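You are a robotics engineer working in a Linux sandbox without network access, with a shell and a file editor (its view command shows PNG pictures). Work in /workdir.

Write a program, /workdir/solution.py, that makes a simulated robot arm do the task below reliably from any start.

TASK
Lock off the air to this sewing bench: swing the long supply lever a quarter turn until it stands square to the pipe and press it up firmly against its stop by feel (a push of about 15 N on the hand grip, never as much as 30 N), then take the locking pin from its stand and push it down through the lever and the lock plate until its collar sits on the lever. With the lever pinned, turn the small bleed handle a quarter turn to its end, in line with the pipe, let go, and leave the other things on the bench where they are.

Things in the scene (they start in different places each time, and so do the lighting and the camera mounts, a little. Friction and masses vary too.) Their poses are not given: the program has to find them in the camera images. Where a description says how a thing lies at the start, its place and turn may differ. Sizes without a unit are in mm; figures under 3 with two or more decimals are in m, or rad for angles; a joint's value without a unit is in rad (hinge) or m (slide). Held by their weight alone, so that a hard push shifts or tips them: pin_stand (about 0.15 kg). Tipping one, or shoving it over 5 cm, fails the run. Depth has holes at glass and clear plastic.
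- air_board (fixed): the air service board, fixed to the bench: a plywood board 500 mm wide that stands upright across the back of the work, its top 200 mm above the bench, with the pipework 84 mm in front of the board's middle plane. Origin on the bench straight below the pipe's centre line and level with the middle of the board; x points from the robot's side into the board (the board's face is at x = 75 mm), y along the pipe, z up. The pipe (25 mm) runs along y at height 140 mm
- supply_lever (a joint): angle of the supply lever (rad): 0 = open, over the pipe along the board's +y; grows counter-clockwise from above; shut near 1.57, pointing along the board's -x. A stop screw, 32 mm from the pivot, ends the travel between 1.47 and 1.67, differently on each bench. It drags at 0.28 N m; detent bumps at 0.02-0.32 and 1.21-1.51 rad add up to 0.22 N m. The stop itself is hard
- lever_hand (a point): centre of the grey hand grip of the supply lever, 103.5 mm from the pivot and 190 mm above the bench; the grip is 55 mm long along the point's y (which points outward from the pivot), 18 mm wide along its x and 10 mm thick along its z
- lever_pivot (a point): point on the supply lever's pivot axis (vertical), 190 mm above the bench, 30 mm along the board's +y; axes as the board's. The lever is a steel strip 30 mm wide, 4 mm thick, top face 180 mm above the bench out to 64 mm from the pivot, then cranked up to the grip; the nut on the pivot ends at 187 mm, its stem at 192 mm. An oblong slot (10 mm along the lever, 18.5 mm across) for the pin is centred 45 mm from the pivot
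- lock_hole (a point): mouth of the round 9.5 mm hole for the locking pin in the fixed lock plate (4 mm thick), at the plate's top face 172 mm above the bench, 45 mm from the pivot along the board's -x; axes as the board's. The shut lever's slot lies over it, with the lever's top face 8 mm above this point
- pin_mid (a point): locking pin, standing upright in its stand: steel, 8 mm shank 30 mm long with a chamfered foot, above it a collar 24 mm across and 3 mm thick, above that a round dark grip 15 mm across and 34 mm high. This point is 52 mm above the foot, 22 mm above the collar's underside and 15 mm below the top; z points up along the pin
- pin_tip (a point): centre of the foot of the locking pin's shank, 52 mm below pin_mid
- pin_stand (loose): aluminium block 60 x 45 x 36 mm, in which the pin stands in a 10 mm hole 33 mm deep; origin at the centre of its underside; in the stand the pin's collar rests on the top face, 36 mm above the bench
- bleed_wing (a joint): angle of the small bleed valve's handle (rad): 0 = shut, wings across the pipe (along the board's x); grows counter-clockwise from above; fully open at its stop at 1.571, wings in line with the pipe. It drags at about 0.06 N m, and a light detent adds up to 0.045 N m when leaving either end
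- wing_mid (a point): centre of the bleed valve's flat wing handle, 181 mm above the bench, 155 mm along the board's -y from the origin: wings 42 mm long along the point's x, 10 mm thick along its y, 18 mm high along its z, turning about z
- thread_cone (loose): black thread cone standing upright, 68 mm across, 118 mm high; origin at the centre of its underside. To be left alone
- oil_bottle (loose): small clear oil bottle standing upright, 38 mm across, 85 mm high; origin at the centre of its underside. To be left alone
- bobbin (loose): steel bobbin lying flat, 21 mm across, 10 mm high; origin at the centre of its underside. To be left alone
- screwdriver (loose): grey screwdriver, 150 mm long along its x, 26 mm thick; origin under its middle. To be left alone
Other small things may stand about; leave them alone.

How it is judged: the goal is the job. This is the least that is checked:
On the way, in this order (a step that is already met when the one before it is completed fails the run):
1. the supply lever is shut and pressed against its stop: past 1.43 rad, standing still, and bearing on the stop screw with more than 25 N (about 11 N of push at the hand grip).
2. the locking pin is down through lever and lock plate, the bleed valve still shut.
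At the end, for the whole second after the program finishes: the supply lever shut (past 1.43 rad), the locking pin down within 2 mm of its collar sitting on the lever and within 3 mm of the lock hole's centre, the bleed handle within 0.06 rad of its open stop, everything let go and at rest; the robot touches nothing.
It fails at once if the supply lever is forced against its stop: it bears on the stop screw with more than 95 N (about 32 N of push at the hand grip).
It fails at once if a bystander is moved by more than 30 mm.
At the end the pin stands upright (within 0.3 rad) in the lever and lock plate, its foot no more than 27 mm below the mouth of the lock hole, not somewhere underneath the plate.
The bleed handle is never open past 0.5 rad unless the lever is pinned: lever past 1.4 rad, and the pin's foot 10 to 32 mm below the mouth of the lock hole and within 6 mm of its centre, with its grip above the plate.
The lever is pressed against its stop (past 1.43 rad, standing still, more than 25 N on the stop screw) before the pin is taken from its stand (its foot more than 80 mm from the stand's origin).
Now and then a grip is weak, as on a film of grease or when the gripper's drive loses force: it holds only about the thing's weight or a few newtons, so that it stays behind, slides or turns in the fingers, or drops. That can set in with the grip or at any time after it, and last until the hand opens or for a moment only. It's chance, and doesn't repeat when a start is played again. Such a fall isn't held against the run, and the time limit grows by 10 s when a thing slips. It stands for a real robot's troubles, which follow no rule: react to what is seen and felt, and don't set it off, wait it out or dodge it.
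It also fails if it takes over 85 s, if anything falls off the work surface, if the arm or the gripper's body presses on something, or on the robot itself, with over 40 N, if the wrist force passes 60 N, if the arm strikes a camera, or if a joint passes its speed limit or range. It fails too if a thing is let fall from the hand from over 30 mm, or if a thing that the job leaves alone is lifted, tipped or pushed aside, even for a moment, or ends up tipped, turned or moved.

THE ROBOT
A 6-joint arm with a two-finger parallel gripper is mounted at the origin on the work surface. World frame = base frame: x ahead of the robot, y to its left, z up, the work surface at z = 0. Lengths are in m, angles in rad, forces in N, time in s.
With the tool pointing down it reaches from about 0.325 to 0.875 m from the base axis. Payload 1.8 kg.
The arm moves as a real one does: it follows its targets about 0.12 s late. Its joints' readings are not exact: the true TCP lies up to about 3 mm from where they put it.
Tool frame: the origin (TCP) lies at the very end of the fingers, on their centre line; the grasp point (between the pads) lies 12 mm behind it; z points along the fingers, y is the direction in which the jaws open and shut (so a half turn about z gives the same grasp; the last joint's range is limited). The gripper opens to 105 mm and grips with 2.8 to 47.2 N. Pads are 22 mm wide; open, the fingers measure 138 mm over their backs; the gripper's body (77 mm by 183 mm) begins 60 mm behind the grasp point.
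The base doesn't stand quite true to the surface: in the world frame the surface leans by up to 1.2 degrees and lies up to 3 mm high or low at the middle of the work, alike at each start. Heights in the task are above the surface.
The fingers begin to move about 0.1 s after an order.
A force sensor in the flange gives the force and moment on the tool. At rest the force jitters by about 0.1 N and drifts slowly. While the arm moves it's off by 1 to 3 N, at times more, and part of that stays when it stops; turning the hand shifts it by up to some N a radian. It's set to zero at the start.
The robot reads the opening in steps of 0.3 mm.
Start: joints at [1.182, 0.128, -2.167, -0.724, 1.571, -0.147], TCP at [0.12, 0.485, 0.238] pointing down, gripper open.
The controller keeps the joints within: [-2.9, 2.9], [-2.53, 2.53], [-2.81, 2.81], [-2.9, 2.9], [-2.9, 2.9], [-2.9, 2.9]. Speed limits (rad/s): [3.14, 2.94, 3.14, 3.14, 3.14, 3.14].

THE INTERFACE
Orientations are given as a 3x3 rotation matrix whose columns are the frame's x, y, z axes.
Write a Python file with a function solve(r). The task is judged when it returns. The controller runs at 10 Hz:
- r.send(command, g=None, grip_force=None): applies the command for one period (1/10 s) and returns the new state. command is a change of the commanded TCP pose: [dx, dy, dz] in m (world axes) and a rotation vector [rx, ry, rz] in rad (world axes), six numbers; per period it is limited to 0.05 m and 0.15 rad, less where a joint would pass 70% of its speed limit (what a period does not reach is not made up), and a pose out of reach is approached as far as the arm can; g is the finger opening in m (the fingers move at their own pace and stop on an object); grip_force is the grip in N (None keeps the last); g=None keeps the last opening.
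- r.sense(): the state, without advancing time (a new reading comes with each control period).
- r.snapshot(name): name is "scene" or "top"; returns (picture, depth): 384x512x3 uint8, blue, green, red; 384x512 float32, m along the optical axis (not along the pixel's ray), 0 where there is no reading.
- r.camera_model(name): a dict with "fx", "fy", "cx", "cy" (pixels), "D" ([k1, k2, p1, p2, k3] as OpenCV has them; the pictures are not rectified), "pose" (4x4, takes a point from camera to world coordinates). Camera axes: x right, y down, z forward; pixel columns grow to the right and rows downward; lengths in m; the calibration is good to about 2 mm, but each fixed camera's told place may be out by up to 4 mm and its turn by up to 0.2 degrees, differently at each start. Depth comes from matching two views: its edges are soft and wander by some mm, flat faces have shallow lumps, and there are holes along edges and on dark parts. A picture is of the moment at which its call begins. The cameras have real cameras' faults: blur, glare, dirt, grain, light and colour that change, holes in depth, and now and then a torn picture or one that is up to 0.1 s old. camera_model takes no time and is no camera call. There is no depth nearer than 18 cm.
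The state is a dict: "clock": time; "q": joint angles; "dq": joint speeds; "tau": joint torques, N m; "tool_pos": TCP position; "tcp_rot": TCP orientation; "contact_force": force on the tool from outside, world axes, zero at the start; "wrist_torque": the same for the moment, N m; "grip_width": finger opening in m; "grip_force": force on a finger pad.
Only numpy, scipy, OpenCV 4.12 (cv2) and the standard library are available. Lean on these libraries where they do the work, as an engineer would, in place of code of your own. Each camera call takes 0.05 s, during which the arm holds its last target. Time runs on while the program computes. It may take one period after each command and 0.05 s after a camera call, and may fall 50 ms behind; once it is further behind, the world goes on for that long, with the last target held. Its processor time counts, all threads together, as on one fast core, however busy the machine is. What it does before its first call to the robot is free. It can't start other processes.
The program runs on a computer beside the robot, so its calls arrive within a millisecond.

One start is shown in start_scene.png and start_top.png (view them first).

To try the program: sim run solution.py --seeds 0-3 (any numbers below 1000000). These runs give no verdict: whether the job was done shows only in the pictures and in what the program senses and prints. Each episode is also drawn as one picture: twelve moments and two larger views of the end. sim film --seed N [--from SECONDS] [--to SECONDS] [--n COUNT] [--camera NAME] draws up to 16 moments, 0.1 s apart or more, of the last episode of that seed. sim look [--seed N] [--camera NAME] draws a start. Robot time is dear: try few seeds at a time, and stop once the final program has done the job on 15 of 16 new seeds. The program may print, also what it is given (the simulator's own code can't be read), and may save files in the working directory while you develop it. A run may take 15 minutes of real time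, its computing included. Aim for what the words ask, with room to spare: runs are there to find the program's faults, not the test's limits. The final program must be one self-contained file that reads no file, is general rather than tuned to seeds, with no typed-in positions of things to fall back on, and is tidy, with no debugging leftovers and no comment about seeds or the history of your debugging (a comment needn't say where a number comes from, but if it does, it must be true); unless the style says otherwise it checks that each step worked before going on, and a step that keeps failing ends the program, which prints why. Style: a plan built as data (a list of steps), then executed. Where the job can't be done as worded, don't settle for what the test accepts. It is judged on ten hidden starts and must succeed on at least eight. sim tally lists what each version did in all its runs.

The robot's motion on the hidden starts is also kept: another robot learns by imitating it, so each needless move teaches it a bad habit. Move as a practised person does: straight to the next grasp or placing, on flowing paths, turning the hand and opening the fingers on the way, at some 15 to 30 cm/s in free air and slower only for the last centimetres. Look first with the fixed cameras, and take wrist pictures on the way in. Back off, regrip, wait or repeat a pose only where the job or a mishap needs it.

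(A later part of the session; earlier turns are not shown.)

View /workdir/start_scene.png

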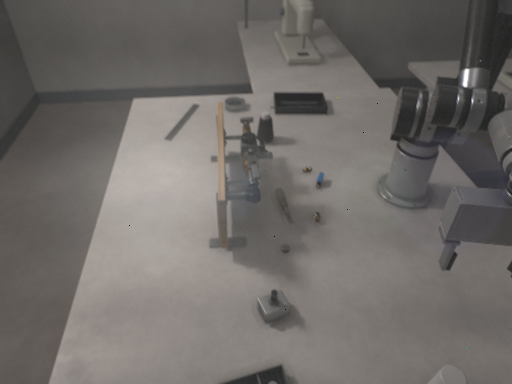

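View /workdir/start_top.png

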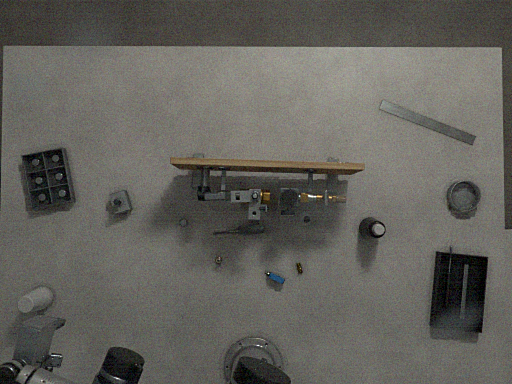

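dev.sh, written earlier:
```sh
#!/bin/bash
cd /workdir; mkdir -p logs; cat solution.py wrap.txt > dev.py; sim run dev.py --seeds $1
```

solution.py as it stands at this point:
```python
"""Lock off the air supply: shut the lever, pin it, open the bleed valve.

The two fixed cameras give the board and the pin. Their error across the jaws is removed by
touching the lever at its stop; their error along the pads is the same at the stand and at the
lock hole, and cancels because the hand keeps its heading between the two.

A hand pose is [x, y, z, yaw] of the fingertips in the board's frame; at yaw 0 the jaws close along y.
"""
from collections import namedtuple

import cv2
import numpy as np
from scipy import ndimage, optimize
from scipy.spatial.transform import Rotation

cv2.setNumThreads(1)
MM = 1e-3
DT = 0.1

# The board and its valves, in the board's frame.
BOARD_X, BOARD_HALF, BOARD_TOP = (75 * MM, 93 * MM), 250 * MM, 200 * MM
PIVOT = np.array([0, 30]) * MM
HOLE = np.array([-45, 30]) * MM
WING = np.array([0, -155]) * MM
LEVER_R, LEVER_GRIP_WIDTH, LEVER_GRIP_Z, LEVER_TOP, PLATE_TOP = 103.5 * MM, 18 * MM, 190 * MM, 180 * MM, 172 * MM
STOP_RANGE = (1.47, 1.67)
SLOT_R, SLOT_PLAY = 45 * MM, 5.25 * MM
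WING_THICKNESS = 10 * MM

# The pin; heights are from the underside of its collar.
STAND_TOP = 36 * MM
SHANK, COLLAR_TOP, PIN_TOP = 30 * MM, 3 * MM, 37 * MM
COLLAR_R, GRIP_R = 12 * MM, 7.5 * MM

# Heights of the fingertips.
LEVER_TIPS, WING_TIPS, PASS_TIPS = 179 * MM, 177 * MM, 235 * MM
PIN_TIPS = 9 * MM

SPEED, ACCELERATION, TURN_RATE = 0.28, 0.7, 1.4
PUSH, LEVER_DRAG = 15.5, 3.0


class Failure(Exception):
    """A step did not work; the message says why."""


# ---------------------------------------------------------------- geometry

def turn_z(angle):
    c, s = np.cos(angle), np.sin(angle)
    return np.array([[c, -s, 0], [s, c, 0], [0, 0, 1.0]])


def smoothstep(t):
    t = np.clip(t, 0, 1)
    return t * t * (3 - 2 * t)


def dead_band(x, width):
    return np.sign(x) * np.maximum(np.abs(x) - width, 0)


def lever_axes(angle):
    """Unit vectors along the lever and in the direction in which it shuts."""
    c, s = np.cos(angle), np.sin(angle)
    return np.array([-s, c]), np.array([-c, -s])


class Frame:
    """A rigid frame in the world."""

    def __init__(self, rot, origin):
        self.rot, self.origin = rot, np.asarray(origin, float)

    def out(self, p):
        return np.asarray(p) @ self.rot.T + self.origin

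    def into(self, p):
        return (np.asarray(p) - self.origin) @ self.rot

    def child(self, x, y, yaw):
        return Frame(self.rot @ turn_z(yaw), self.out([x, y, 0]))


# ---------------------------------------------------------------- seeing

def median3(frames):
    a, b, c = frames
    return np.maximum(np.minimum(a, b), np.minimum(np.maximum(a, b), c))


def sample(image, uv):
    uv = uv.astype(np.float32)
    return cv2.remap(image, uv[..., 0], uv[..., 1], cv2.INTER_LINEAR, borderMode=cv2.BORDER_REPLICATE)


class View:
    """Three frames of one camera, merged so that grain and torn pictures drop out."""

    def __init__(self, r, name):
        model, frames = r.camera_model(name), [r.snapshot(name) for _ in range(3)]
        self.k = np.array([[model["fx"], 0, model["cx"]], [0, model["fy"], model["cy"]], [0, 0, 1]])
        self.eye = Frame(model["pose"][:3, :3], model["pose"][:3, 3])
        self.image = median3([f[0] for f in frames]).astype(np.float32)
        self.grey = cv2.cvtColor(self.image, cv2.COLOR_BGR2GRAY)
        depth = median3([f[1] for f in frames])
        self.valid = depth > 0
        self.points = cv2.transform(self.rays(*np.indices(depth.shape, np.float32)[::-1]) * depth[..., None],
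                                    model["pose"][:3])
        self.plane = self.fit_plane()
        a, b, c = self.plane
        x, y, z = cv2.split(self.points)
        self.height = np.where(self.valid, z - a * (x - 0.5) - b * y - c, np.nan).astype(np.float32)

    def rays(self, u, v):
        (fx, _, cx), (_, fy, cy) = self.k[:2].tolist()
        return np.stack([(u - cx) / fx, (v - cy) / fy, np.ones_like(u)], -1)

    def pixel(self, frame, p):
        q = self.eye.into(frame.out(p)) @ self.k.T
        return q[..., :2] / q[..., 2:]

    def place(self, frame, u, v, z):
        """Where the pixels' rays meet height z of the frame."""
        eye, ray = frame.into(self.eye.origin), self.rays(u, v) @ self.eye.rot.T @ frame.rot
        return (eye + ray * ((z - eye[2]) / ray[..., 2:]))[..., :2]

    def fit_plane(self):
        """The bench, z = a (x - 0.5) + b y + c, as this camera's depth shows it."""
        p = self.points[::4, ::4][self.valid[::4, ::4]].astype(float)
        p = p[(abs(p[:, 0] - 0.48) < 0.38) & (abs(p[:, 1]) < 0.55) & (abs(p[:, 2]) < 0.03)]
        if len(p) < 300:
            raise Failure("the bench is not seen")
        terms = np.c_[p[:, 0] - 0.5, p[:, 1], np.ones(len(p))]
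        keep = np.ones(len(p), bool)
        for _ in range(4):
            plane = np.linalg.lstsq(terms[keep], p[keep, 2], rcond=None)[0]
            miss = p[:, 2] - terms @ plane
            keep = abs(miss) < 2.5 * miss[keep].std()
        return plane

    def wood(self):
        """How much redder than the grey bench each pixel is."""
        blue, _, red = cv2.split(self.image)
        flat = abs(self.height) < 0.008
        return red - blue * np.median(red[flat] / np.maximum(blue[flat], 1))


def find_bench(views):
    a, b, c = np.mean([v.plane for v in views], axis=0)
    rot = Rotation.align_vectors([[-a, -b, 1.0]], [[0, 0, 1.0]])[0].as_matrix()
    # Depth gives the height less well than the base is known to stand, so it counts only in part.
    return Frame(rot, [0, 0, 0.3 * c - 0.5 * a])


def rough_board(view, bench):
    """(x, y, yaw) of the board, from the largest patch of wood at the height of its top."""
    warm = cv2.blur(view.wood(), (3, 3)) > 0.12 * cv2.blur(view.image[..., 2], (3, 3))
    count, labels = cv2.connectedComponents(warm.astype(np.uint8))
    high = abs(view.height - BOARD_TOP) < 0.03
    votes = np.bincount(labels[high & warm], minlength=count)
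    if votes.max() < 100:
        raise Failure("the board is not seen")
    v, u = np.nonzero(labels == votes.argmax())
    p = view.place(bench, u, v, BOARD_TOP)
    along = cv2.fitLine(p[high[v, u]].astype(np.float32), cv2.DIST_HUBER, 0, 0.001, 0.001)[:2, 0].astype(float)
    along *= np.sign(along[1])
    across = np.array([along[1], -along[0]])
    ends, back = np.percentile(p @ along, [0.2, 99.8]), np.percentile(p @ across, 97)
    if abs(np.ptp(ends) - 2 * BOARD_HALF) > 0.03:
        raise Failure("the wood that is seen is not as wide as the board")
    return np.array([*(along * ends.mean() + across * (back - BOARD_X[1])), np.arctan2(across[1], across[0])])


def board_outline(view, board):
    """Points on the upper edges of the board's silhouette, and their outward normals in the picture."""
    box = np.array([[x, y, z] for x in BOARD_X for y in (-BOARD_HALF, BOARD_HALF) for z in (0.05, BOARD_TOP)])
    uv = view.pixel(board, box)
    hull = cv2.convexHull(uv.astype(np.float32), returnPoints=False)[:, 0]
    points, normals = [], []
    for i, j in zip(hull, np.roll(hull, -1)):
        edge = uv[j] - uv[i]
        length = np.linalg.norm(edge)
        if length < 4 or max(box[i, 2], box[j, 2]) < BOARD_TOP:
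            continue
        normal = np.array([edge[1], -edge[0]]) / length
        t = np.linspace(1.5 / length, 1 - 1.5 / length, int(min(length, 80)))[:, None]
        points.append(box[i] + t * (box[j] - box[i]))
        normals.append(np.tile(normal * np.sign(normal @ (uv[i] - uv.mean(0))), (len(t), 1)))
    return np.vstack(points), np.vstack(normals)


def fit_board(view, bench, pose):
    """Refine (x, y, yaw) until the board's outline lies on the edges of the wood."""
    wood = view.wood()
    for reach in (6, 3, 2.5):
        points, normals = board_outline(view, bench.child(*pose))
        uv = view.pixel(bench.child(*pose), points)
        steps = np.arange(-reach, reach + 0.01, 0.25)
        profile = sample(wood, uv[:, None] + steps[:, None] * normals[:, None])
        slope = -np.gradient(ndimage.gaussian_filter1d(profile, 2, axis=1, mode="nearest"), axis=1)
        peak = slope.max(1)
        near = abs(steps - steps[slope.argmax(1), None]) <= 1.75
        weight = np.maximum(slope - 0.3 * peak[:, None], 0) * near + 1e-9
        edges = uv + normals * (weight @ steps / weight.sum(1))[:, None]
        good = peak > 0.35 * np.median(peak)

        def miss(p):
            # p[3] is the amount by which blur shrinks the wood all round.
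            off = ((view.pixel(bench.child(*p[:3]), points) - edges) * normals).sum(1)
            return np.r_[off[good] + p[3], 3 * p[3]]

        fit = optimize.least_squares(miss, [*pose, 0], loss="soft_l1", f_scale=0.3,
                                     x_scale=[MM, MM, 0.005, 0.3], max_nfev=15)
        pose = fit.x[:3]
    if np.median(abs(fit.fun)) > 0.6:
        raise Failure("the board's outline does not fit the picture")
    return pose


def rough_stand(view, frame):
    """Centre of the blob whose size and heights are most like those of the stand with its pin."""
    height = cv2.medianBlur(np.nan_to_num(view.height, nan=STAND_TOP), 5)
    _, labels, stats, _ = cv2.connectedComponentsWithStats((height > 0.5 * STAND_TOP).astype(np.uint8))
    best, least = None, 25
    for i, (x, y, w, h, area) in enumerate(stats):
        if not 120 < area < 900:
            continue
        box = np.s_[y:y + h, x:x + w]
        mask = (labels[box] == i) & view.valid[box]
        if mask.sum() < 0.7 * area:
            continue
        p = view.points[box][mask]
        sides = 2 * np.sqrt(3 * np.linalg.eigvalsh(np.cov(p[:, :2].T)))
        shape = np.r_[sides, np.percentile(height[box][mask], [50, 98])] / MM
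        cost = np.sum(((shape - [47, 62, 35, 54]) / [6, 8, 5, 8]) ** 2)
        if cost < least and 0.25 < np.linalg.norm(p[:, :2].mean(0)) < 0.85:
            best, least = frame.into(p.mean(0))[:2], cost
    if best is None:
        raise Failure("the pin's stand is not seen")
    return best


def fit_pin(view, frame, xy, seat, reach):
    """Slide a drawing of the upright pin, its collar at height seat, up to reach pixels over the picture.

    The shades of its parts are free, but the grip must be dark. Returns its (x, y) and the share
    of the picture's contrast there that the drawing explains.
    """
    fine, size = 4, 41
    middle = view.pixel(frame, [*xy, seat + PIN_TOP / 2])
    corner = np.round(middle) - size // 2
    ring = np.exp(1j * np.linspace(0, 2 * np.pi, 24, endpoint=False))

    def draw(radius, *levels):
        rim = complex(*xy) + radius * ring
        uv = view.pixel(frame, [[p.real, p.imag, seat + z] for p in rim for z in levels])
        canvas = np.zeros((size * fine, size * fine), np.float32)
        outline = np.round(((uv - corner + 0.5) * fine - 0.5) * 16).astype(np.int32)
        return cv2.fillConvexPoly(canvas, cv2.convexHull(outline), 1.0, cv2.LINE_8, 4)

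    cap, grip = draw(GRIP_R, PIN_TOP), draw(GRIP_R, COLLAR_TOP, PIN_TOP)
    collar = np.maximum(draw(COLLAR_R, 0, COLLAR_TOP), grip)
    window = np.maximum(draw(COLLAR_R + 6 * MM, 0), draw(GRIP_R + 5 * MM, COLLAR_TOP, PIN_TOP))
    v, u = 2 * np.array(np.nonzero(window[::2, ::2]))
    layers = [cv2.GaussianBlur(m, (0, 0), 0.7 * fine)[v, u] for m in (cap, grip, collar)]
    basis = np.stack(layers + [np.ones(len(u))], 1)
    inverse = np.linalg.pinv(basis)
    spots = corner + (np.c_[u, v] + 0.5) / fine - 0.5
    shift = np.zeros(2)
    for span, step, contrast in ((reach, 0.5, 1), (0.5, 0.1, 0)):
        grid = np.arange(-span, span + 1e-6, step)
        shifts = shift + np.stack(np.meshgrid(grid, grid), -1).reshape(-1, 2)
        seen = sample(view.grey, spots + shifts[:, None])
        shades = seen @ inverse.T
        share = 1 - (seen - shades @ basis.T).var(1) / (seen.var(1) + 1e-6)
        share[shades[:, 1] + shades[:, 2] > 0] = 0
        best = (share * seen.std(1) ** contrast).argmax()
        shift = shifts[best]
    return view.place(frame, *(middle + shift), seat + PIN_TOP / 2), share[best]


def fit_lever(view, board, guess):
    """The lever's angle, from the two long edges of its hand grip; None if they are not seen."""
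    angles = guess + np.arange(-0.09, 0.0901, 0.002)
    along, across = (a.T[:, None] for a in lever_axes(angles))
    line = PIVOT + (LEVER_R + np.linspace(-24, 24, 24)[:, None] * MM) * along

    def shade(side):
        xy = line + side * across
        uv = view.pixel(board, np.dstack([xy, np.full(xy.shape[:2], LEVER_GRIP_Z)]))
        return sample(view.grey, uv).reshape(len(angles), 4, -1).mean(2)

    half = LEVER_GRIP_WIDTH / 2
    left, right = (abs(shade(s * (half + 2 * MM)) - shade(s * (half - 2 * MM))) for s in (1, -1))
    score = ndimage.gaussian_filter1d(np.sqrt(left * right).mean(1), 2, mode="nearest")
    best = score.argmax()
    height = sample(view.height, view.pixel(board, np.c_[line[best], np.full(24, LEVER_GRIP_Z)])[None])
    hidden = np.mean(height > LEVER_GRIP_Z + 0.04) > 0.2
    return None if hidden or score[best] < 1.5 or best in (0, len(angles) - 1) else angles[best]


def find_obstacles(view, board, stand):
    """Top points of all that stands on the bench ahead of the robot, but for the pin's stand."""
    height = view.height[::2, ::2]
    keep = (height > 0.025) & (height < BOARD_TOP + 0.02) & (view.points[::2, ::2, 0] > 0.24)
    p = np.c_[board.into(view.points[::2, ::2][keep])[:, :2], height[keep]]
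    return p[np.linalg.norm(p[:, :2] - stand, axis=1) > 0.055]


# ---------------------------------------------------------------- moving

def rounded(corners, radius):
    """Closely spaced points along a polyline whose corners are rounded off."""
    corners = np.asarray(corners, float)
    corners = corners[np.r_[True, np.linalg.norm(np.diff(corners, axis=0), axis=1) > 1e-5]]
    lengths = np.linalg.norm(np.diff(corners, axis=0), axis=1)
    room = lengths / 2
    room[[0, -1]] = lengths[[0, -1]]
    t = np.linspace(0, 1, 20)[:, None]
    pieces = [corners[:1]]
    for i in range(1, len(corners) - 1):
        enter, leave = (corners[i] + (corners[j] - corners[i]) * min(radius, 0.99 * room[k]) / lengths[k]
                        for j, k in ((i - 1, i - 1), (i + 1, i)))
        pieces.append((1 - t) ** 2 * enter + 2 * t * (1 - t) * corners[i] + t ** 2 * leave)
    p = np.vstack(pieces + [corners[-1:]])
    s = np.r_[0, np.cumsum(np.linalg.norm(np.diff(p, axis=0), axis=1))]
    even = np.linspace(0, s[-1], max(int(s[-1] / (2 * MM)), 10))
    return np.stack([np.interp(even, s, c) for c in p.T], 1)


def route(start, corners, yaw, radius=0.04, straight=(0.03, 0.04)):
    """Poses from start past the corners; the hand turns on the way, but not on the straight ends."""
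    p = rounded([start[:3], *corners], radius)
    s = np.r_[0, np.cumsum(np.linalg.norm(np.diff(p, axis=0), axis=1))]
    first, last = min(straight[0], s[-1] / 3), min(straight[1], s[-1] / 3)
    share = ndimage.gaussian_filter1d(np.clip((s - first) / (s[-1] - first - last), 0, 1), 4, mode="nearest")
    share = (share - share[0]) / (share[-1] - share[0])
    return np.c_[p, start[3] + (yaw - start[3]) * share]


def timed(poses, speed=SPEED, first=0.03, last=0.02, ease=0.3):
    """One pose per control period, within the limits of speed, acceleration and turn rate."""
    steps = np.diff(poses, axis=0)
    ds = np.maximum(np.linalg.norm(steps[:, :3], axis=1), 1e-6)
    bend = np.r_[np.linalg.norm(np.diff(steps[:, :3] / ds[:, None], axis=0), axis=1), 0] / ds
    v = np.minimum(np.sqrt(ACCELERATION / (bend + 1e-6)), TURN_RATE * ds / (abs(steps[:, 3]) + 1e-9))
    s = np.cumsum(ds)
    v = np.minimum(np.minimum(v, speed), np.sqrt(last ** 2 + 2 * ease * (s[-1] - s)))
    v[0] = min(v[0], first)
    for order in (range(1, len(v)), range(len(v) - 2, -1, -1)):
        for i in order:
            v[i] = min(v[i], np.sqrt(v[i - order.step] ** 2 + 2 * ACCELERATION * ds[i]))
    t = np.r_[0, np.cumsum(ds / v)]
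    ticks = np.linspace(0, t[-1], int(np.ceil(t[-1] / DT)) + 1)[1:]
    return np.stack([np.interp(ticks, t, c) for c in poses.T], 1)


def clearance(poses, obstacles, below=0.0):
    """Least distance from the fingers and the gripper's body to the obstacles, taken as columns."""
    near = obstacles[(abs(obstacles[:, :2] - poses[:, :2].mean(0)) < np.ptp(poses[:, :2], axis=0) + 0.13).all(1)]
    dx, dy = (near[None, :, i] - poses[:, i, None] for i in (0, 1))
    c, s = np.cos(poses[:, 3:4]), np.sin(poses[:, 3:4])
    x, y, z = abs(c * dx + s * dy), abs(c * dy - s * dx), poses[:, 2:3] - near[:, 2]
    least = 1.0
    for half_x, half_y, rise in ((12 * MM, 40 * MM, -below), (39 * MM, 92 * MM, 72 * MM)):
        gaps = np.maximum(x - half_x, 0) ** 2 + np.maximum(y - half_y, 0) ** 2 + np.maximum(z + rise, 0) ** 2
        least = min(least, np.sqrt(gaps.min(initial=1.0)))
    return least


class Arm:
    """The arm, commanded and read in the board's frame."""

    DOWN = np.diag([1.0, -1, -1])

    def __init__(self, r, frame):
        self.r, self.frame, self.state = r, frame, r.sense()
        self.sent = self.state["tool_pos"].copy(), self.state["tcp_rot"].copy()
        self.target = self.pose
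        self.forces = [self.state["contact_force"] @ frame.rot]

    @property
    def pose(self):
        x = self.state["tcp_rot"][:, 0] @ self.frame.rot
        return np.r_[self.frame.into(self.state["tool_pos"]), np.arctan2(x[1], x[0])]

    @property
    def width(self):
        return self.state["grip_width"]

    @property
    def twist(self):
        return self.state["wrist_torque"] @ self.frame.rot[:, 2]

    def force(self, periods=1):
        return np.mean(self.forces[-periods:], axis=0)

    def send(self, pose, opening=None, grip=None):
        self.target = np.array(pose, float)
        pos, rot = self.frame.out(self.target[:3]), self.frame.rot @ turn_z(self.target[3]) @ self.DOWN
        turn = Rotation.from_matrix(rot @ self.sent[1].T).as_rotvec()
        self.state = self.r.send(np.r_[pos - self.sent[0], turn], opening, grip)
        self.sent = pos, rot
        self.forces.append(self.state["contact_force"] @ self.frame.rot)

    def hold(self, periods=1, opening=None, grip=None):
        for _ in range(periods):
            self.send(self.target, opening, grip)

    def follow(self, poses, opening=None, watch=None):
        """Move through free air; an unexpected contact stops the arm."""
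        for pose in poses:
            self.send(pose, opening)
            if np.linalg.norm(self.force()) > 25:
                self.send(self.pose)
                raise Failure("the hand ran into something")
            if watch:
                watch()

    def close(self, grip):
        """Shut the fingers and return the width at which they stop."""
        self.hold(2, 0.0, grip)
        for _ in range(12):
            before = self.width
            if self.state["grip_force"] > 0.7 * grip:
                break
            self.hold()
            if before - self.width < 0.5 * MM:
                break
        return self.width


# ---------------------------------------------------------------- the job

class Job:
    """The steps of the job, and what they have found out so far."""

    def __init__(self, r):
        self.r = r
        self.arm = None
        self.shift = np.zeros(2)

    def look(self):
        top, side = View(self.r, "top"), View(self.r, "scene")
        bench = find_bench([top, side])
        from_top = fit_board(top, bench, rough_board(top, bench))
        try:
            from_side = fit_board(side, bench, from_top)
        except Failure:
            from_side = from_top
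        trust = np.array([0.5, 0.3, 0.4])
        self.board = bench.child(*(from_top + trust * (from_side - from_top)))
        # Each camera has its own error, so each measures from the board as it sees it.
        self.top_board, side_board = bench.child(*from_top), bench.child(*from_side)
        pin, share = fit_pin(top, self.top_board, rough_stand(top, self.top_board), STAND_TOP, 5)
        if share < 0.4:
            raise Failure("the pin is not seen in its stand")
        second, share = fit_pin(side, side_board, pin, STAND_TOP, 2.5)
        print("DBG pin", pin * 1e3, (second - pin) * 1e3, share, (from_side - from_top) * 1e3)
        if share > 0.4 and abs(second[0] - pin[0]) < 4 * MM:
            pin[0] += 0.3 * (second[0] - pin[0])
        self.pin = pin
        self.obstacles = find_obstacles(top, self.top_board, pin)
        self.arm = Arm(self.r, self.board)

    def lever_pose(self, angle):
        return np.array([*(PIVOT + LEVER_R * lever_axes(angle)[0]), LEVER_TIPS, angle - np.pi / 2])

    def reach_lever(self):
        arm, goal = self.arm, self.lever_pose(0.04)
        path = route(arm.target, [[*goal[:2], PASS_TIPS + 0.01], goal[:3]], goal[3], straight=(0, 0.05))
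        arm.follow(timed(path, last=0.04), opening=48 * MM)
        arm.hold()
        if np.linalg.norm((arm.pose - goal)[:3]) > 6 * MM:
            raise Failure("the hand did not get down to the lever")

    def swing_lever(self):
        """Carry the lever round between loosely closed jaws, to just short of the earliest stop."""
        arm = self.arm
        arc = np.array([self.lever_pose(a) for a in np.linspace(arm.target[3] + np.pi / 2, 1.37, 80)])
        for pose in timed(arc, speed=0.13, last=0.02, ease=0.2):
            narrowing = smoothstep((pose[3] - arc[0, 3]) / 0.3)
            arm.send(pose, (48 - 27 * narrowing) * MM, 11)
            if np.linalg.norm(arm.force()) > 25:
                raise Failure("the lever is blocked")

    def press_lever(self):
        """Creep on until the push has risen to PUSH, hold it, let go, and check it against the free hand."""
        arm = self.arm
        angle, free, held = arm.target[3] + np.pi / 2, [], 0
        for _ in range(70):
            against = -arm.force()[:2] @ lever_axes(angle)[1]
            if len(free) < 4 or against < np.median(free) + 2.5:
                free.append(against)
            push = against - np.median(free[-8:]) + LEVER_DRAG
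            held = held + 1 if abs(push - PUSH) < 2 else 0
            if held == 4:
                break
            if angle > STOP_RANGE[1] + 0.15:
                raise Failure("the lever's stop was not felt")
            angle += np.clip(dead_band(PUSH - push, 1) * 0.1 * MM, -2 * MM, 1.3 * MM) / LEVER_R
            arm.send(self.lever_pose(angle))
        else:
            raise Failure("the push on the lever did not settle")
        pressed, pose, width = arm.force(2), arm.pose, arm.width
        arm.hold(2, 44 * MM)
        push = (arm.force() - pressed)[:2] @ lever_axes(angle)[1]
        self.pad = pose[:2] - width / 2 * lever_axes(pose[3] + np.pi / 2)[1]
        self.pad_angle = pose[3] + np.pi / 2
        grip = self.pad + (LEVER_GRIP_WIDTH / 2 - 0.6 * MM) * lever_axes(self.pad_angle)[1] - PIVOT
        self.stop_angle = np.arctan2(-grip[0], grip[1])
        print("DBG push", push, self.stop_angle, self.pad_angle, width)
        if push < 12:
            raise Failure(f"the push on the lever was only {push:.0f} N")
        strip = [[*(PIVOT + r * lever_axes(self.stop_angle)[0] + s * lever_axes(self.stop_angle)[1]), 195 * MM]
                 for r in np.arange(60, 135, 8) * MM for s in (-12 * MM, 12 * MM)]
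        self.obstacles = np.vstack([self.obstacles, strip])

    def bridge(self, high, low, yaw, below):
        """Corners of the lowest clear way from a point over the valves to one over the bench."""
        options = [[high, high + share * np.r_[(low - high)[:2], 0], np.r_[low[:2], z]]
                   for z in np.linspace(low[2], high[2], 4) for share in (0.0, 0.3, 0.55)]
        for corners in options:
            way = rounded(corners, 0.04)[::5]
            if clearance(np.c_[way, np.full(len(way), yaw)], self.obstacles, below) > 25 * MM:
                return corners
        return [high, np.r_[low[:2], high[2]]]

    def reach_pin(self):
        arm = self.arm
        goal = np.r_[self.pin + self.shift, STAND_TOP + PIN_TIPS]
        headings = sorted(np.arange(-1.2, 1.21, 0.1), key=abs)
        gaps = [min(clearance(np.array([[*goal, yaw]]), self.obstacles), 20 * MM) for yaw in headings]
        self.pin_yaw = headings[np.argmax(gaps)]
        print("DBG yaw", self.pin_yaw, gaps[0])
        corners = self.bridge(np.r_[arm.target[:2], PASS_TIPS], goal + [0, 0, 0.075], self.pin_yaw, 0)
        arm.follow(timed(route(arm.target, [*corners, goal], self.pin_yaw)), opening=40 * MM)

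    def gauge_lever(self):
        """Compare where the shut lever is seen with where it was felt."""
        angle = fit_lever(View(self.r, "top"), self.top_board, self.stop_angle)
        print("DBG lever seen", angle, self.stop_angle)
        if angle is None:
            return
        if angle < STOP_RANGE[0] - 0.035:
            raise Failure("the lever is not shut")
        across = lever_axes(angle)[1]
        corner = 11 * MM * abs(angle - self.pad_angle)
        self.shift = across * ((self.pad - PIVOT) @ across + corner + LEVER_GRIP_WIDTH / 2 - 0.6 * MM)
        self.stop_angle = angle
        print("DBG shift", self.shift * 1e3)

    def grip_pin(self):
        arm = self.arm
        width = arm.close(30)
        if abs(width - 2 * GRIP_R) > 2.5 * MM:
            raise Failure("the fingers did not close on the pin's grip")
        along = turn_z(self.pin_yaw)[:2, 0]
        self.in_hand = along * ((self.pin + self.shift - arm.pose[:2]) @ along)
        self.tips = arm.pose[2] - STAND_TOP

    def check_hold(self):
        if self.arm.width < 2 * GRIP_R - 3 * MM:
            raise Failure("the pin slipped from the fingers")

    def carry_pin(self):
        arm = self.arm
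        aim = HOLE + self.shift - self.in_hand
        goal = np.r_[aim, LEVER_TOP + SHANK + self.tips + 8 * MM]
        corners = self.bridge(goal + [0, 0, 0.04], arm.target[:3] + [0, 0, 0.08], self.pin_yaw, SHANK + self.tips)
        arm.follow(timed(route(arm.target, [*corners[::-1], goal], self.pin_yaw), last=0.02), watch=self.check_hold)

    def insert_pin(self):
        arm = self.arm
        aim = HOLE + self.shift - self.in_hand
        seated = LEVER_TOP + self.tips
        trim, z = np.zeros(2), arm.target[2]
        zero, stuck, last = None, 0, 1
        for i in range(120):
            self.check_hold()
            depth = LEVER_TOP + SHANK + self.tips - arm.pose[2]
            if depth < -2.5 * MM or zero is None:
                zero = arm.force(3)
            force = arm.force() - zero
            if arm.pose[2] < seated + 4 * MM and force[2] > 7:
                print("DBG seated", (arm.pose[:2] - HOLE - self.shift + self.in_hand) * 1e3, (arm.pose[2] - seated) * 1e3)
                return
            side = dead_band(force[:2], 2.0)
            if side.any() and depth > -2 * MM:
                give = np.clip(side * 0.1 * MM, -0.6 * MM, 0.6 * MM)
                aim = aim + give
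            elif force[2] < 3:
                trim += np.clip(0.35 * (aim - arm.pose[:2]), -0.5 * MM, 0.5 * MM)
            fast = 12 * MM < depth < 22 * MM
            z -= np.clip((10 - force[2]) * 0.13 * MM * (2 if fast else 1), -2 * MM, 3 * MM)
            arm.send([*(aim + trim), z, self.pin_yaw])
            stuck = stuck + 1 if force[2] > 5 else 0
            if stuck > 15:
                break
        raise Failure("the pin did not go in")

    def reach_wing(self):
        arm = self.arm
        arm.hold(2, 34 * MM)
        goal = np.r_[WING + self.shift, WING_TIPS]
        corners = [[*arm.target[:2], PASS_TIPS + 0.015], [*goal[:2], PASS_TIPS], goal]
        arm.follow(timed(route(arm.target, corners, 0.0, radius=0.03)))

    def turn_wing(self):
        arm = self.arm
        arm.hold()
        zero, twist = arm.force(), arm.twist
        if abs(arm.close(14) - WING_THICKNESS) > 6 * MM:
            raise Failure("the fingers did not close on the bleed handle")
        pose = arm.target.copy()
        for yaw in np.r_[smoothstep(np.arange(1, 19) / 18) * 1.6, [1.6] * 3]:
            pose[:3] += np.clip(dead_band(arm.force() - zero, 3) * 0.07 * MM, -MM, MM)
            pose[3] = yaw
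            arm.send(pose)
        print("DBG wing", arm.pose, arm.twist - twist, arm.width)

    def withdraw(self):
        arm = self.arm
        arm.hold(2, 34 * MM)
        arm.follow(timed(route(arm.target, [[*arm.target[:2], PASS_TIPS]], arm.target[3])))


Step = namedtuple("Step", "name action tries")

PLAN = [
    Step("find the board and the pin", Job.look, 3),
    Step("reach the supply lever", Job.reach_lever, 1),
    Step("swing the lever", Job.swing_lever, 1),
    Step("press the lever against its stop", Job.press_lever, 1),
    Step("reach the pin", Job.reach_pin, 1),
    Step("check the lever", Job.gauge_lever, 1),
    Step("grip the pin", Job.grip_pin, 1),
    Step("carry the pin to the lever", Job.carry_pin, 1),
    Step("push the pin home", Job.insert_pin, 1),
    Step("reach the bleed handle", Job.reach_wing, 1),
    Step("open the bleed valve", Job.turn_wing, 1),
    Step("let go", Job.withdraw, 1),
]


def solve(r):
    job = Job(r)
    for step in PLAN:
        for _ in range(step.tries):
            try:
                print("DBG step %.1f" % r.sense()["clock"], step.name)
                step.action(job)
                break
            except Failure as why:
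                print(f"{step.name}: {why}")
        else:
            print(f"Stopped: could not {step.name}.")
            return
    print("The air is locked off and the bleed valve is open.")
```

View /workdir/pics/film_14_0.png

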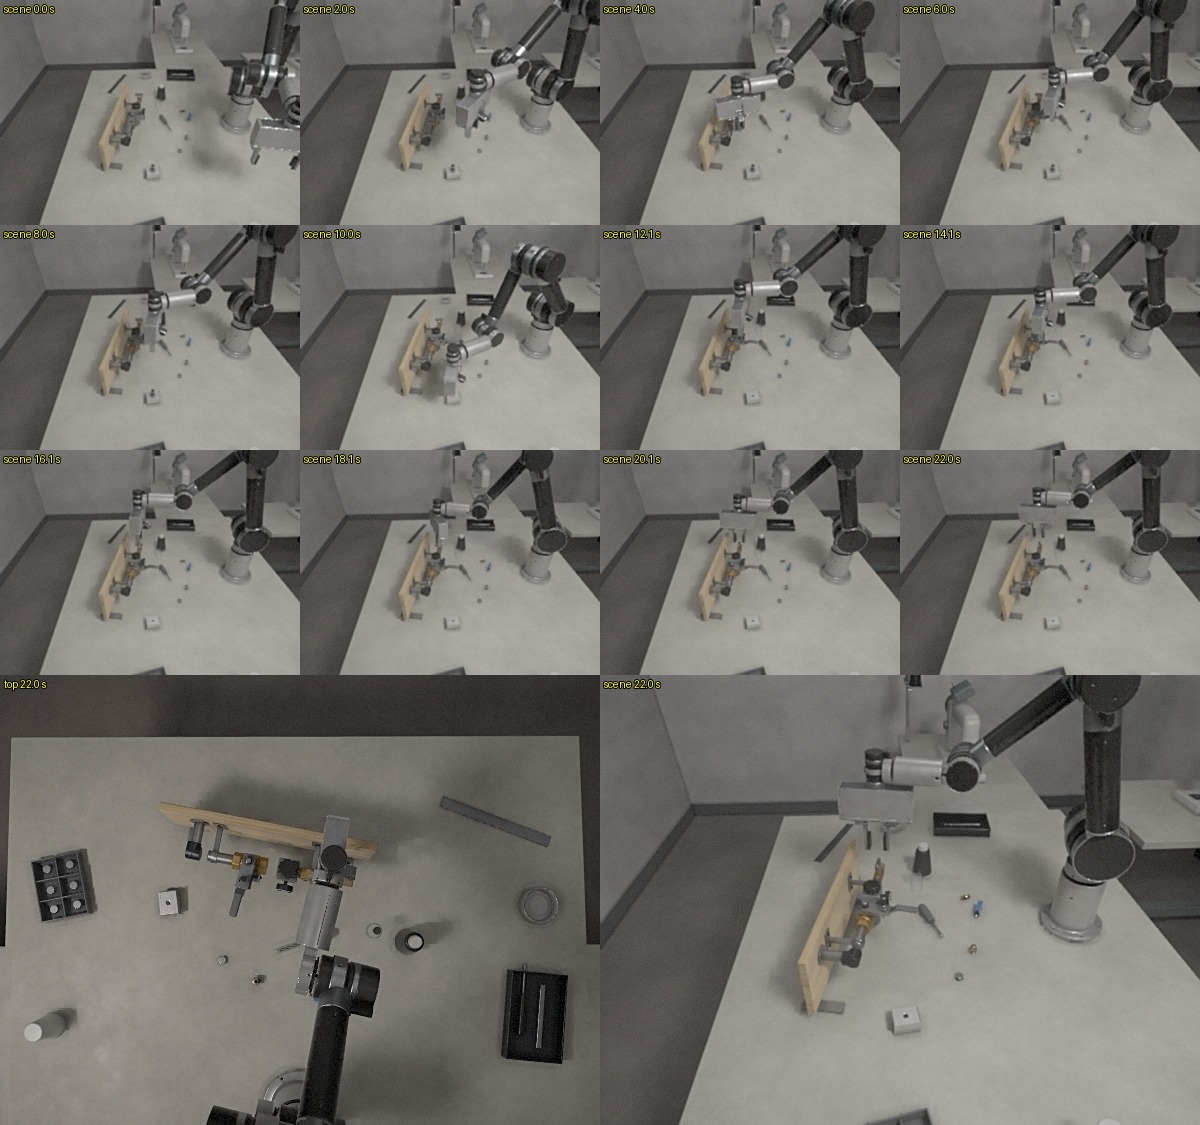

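```bash
cd /workdir; cat > ed1.py <<'E'
s=open('solution.py').read()
def rep(a,b):
    global s
    assert s.count(a)==1,a
    s=s.replace(a,b)
def between(a,b,new):
    global s
    i=s.index(a);j=s.index(b,i);s=s[:i]+new+s[j:]
rep('''        self.forces = [self.state["contact_force"] @ frame.rot]
''','''        self.yaws, self.loads = [], []
        self.bias = np.zeros((4, 4))
        self.record()
''')
between('    @property\n    def twist','    def send(','''    def record(self):
        self.yaws.append(self.pose[3])
        self.loads.append(np.r_[self.state["contact_force"] @ self.frame.rot,
                                self.state["wrist_torque"] @ self.frame.rot[:, 2]])

    @staticmethod
    def bias_terms(yaws):
        return np.c_[np.ones(len(yaws)), np.cos(yaws), np.sin(yaws), yaws]

    def learn_bias(self):
        """Fit the sensor's shift with the hand's heading to the readings so far, all taken in free air."""
        yaws, loads = np.unwrap(self.yaws), np.array(self.loads)
        turning = np.c_[np.ones(len(yaws)), np.exp(1j * yaws)]
        fixed, turned = np.linalg.lstsq(turning, loads[:, 0] + 1j * loads[:, 1], rcond=None)[0]
        self.bias[:3, :2] = [[c.real, c.imag] for c in (fixed, turned, 1j * turned)]
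        self.bias[[3, 0], 2:] = np.polyfit(yaws, loads[:, 2:], 1)

    def load(self, periods=1):
        """Mean force, and moment about z, over the last periods."""
        return np.mean(self.loads[-periods:] - self.bias_terms(self.yaws[-periods:]) @ self.bias, axis=0)

    def force(self, periods=1):
        return self.load(periods)[:3]

''')
rep('''        self.forces.append(self.state["contact_force"] @ self.frame.rot)
''','''        self.record()
''')
rep('''            if np.linalg.norm(self.force()) > 25:
                self.send(self.pose)''','''            if np.linalg.norm(self.force() - self.force(8)) > 15:
                self.send(self.pose)''')
rep('''        arm.hold()
        if np.linalg.norm((arm.pose - goal)[:3]) > 6 * MM:''','''        arm.hold()
        arm.learn_bias()
        if np.linalg.norm((arm.pose - goal)[:3]) > 9 * MM:''')
between('    def insert_pin','    def reach_wing','''    def insert_pin(self):
        arm = self.arm
        aim = HOLE + self.shift - self.in_hand
        touching = LEVER_TOP + SHANK + self.tips
        along, across = lever_axes(self.stop_angle)
        trim, z = np.zeros(2), arm.target[2]
        zero, stuck, level, sweep = arm.force(3), 0, None, None
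        for i in range(200):
            self.check_hold()
            depth = touching - arm.pose[2]
            if depth < -2.5 * MM and arm.force()[2] - zero[2] < 2.5:
                zero = arm.force(4)
            force = arm.force() - zero
            if depth > SHANK - 4 * MM and force[2] > 6:
                print("DBG seated", (arm.pose[:2] - HOLE - self.shift + self.in_hand) * 1e3, (depth - SHANK) * 1e3)
                return
            if level is not None and depth > level + 1.5 * MM:
                if sweep:
                    aim = arm.pose[:2]
                level, sweep, stuck = None, None, 0
            if level is None and force[2] > 3.5:
                level = depth
                print("DBG contact", depth * 1e3, force)
            stuck += level is not None
            if stuck == 7:
                way = along if level < 4 * MM else across
                corners = [aim + way * d * MM for d in (0, 3.5, -3.5, 6.5, -6.5)]
                sweep = [p for a, b in zip(corners, corners[1:]) for p in np.linspace(a, b, int(np.linalg.norm(b - a) / (0.7 * MM)))]
                print("DBG sweep", level * 1e3)
            side = dead_band(force[:2], 2 + 0.3 * max(force[2], 0))
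            if sweep is not None:
                if not sweep:
                    break
                aim = sweep.pop(0)
            elif side.any() and depth > -2 * MM:
                aim = aim + np.clip(side * 0.15 * MM, -0.6 * MM, 0.6 * MM)
            elif force[2] < 3:
                trim += np.clip(0.3 * (aim - arm.pose[:2]), -0.5 * MM, 0.5 * MM)
            if level is None:
                z -= (3 if 11 * MM < depth < 21 * MM else 1.6) * MM
            else:
                z -= np.clip(((5 if sweep else 9) - force[2]) * 0.1 * MM, -2 * MM, 1 * MM)
            arm.send([*(aim + trim), z, self.pin_yaw])
        raise Failure("the pin did not go in")

''')
between('    def turn_wing','    def withdraw','''    def turn_wing(self):
        arm = self.arm
        arm.hold()
        zero = arm.load(3)
        if abs(arm.close(10) - WING_THICKNESS) > 6 * MM:
            raise Failure("the fingers did not close on the bleed handle")
        pose = arm.target.copy()
        for yaw in np.r_[smoothstep(np.arange(1, 16) / 16) * 1.6, np.arange(1.605, 1.8, 0.02)]:
            load = arm.load() - zero
            if arm.pose[3] > 1.53 and load[3] < -0.15:
                break
            pose[:2] += np.clip(dead_band(load[:2], 3) * 0.06 * MM, -MM, MM)
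            pose[3] = yaw
            arm.send(pose)
        print("DBG wing", arm.pose * 1e3, load, arm.width)

''')
rep('''route(arm.target, [*corners[::-1], goal], self.pin_yaw), last=0.02)''','''route(arm.target, [*corners[::-1], goal], self.pin_yaw), gentle=0.15)''')
rep('first=0.03, last=0.02, ease=0.3):','first=0.03, last=0.02, gentle=0.5, ease=0.3):')
rep('''    v[0] = min(v[0], first)
''','''    v = np.minimum(v, np.sqrt(first ** 2 + 2 * gentle * s + 2 * ACCELERATION * np.maximum(s - SHANK, 0)))
''')
open('solution.py','w').write(s)
E
python3 ed1.py; ./dev.sh 1-6 | grep -v "DBG step"
```

```text
seed 1: ran (22.95 s)
  peaks (forces smoothed over 0.04 s; joint_speed as a share of its limit): {'wrist_N': 19.27, 'joint_speed': 0.47}
  printed:
    DBG pin [-35.44 367.71] [1.38 2.61] 0.7980863106401874 [ 4.38 -4.52 -0.11]
    DBG push 15.418458503979812 1.6068135856400454 1.656996045863302 0.021165000000000003
    DBG yaw 1.1102230246251565e-15 0.02
    DBG lever seen 1.5888135856400454 1.6068135856400454
    DBG shift [ 0.05 -2.62]
    DBG contact 29.74361069556078 [-0.17  0.38  4.09]
    DBG seated [ 1.16 -0.33] -0.15952380110767495
    DBG wing [   1.81 -158.67  178.29 1565.87] [ 1.77 -0.18  6.78 -0.17] 0.009945
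    The air is locked off and the bleed valve is open.
    LOG e949
seed 2: ran (17.55 s)
  peaks (forces smoothed over 0.04 s; joint_speed as a share of its limit): {'wrist_N': 28.93, 'joint_speed': 0.44}
  printed:
    DBG pin [-123.38  306.48] [ 2.59 -8.22] 0.5462074815751897 [-7.69 11.05  3.1 ]
    DBG push 15.264555667298941 1.539667843182486 1.5858838453851214 0.021165000000000003
    DBG yaw 1.1102230246251565e-15 0.02
    DBG lever seen 1.523667843182486 1.539667843182486
    DBG shift [-0.11 -2.35]
    DBG contact 39.15537911103095 [-0.47  1.8   4.13]
    DBG seated [1.44 0.37] 9.337927275042679
    reach the bleed handle: the hand ran into something
    Stopped: could not reach the bleed handle.
    LOG e84f
seed 3: ran (27.65 s)
  peaks (forces smoothed over 0.04 s; joint_speed as a share of its limit): {'wrist_N': 24.52, 'joint_speed': 0.47}
  printed:
    DBG pin [-257.91 -315.01] [-2.59 -8.38] 0.5907539198141019 [1.47 4.64 3.87]
    DBG push 14.709470278738442 1.555705190770749 1.6120908875543896 0.021165000000000003
    DBG yaw 1.1102230246251565e-15 0.02
    DBG lever seen 1.5857051907707491 1.555705190770749
    DBG shift [-0.04  2.8 ]
    DBG contact 1.862765400175298 [-2.23  0.71  4.11]
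    DBG sweep 1.862765400175298
    DBG seated [-1.77 -0.89] -0.33061403389075816
    DBG wing [  -2.77 -149.18  175.42 1593.95] [-1.17  2.98 11.   -0.26] 0.0102
    The air is locked off and the bleed valve is open.
    LOG 0d1b
seed 4: ran (22.15 s)
  peaks (forces smoothed over 0.04 s; joint_speed as a share of its limit): {'wrist_N': 20.8, 'joint_speed': 0.47}
  printed:
    DBG pin [-193.2   206.24] [-3.12 -9.08] 0.6294198912732294 [-2.15 -6.69  2.8 ]
    DBG push 14.740332131010799 1.5844853921292517 1.6373186468651342 0.021165000000000003
    DBG yaw 1.1102230246251565e-15 0.02
    DBG lever seen 1.5964853921292517 1.5844853921292517
    DBG shift [-0.02  0.78]
    DBG contact 29.86275273703931 [-1.32 -1.61  4.18]
    DBG seated [1.23 0.37] -0.07089396203188714
    DBG wing [   0.94 -153.73  178.32 1596.16] [ 1.35 -0.95  9.95 -0.25] 0.0102
    The air is locked off and the bleed valve is open.
    LOG f292
seed 5: ran (9.4 s)
  peaks (forces smoothed over 0.04 s; joint_speed as a share of its limit): {'wrist_N': 21.5, 'joint_speed': 0.44}
  printed:
    DBG pin [-147.52  147.77] [-0.59  3.62] 0.873964562639063 [ 2.93 -2.33  4.74]
    DBG push 15.755783416656492 1.5718110031243269 1.6229400287726832 0.021165000000000003
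    DBG yaw -0.49999999999999933 0.013887126830360877
    reach the pin: the hand ran into something
    Stopped: could not reach the pin.
    LOG bc8d
seed 6: ran (23.05 s)
  peaks (forces smoothed over 0.04 s; joint_speed as a share of its limit): {'wrist_N': 27.45, 'joint_speed': 0.47}
  printed:
    DBG pin [ -59.03 -428.4 ] [ 0.46 -9.76] 0.5873992522945759 [ 4.38  2.47 -0.38]
    DBG push 16.307984587428976 1.5393101564723972 1.5873556142872862 0.021165000000000003
    DBG yaw 1.1102230246251565e-15 0.02
    DBG lever seen 1.5473101564723972 1.5393101564723972
    DBG shift [0.01 0.38]
    DBG seated [ 1.3  -0.53] 0.32601743031912545
    DBG wing [  -2.25 -150.82  176.17 1588.31] [-3.52  3.51 14.79 -0.25] 0.0102
    The air is locked off and the bleed valve is open.
    LOG 6841
seed 1 drawn, picture: /workdir/pics/film_20_1.png
seed 2 drawn, picture: /workdir/pics/film_20_2.png
seed 3 drawn, picture: /workdir/pics/film_20_3.png
seed 4 drawn, picture: /workdir/pics/film_20_4.png
seed 5 drawn, picture: /workdir/pics/film_20_5.png
seed 6 drawn, picture: /workdir/pics/film_20_6.png
6 run
```

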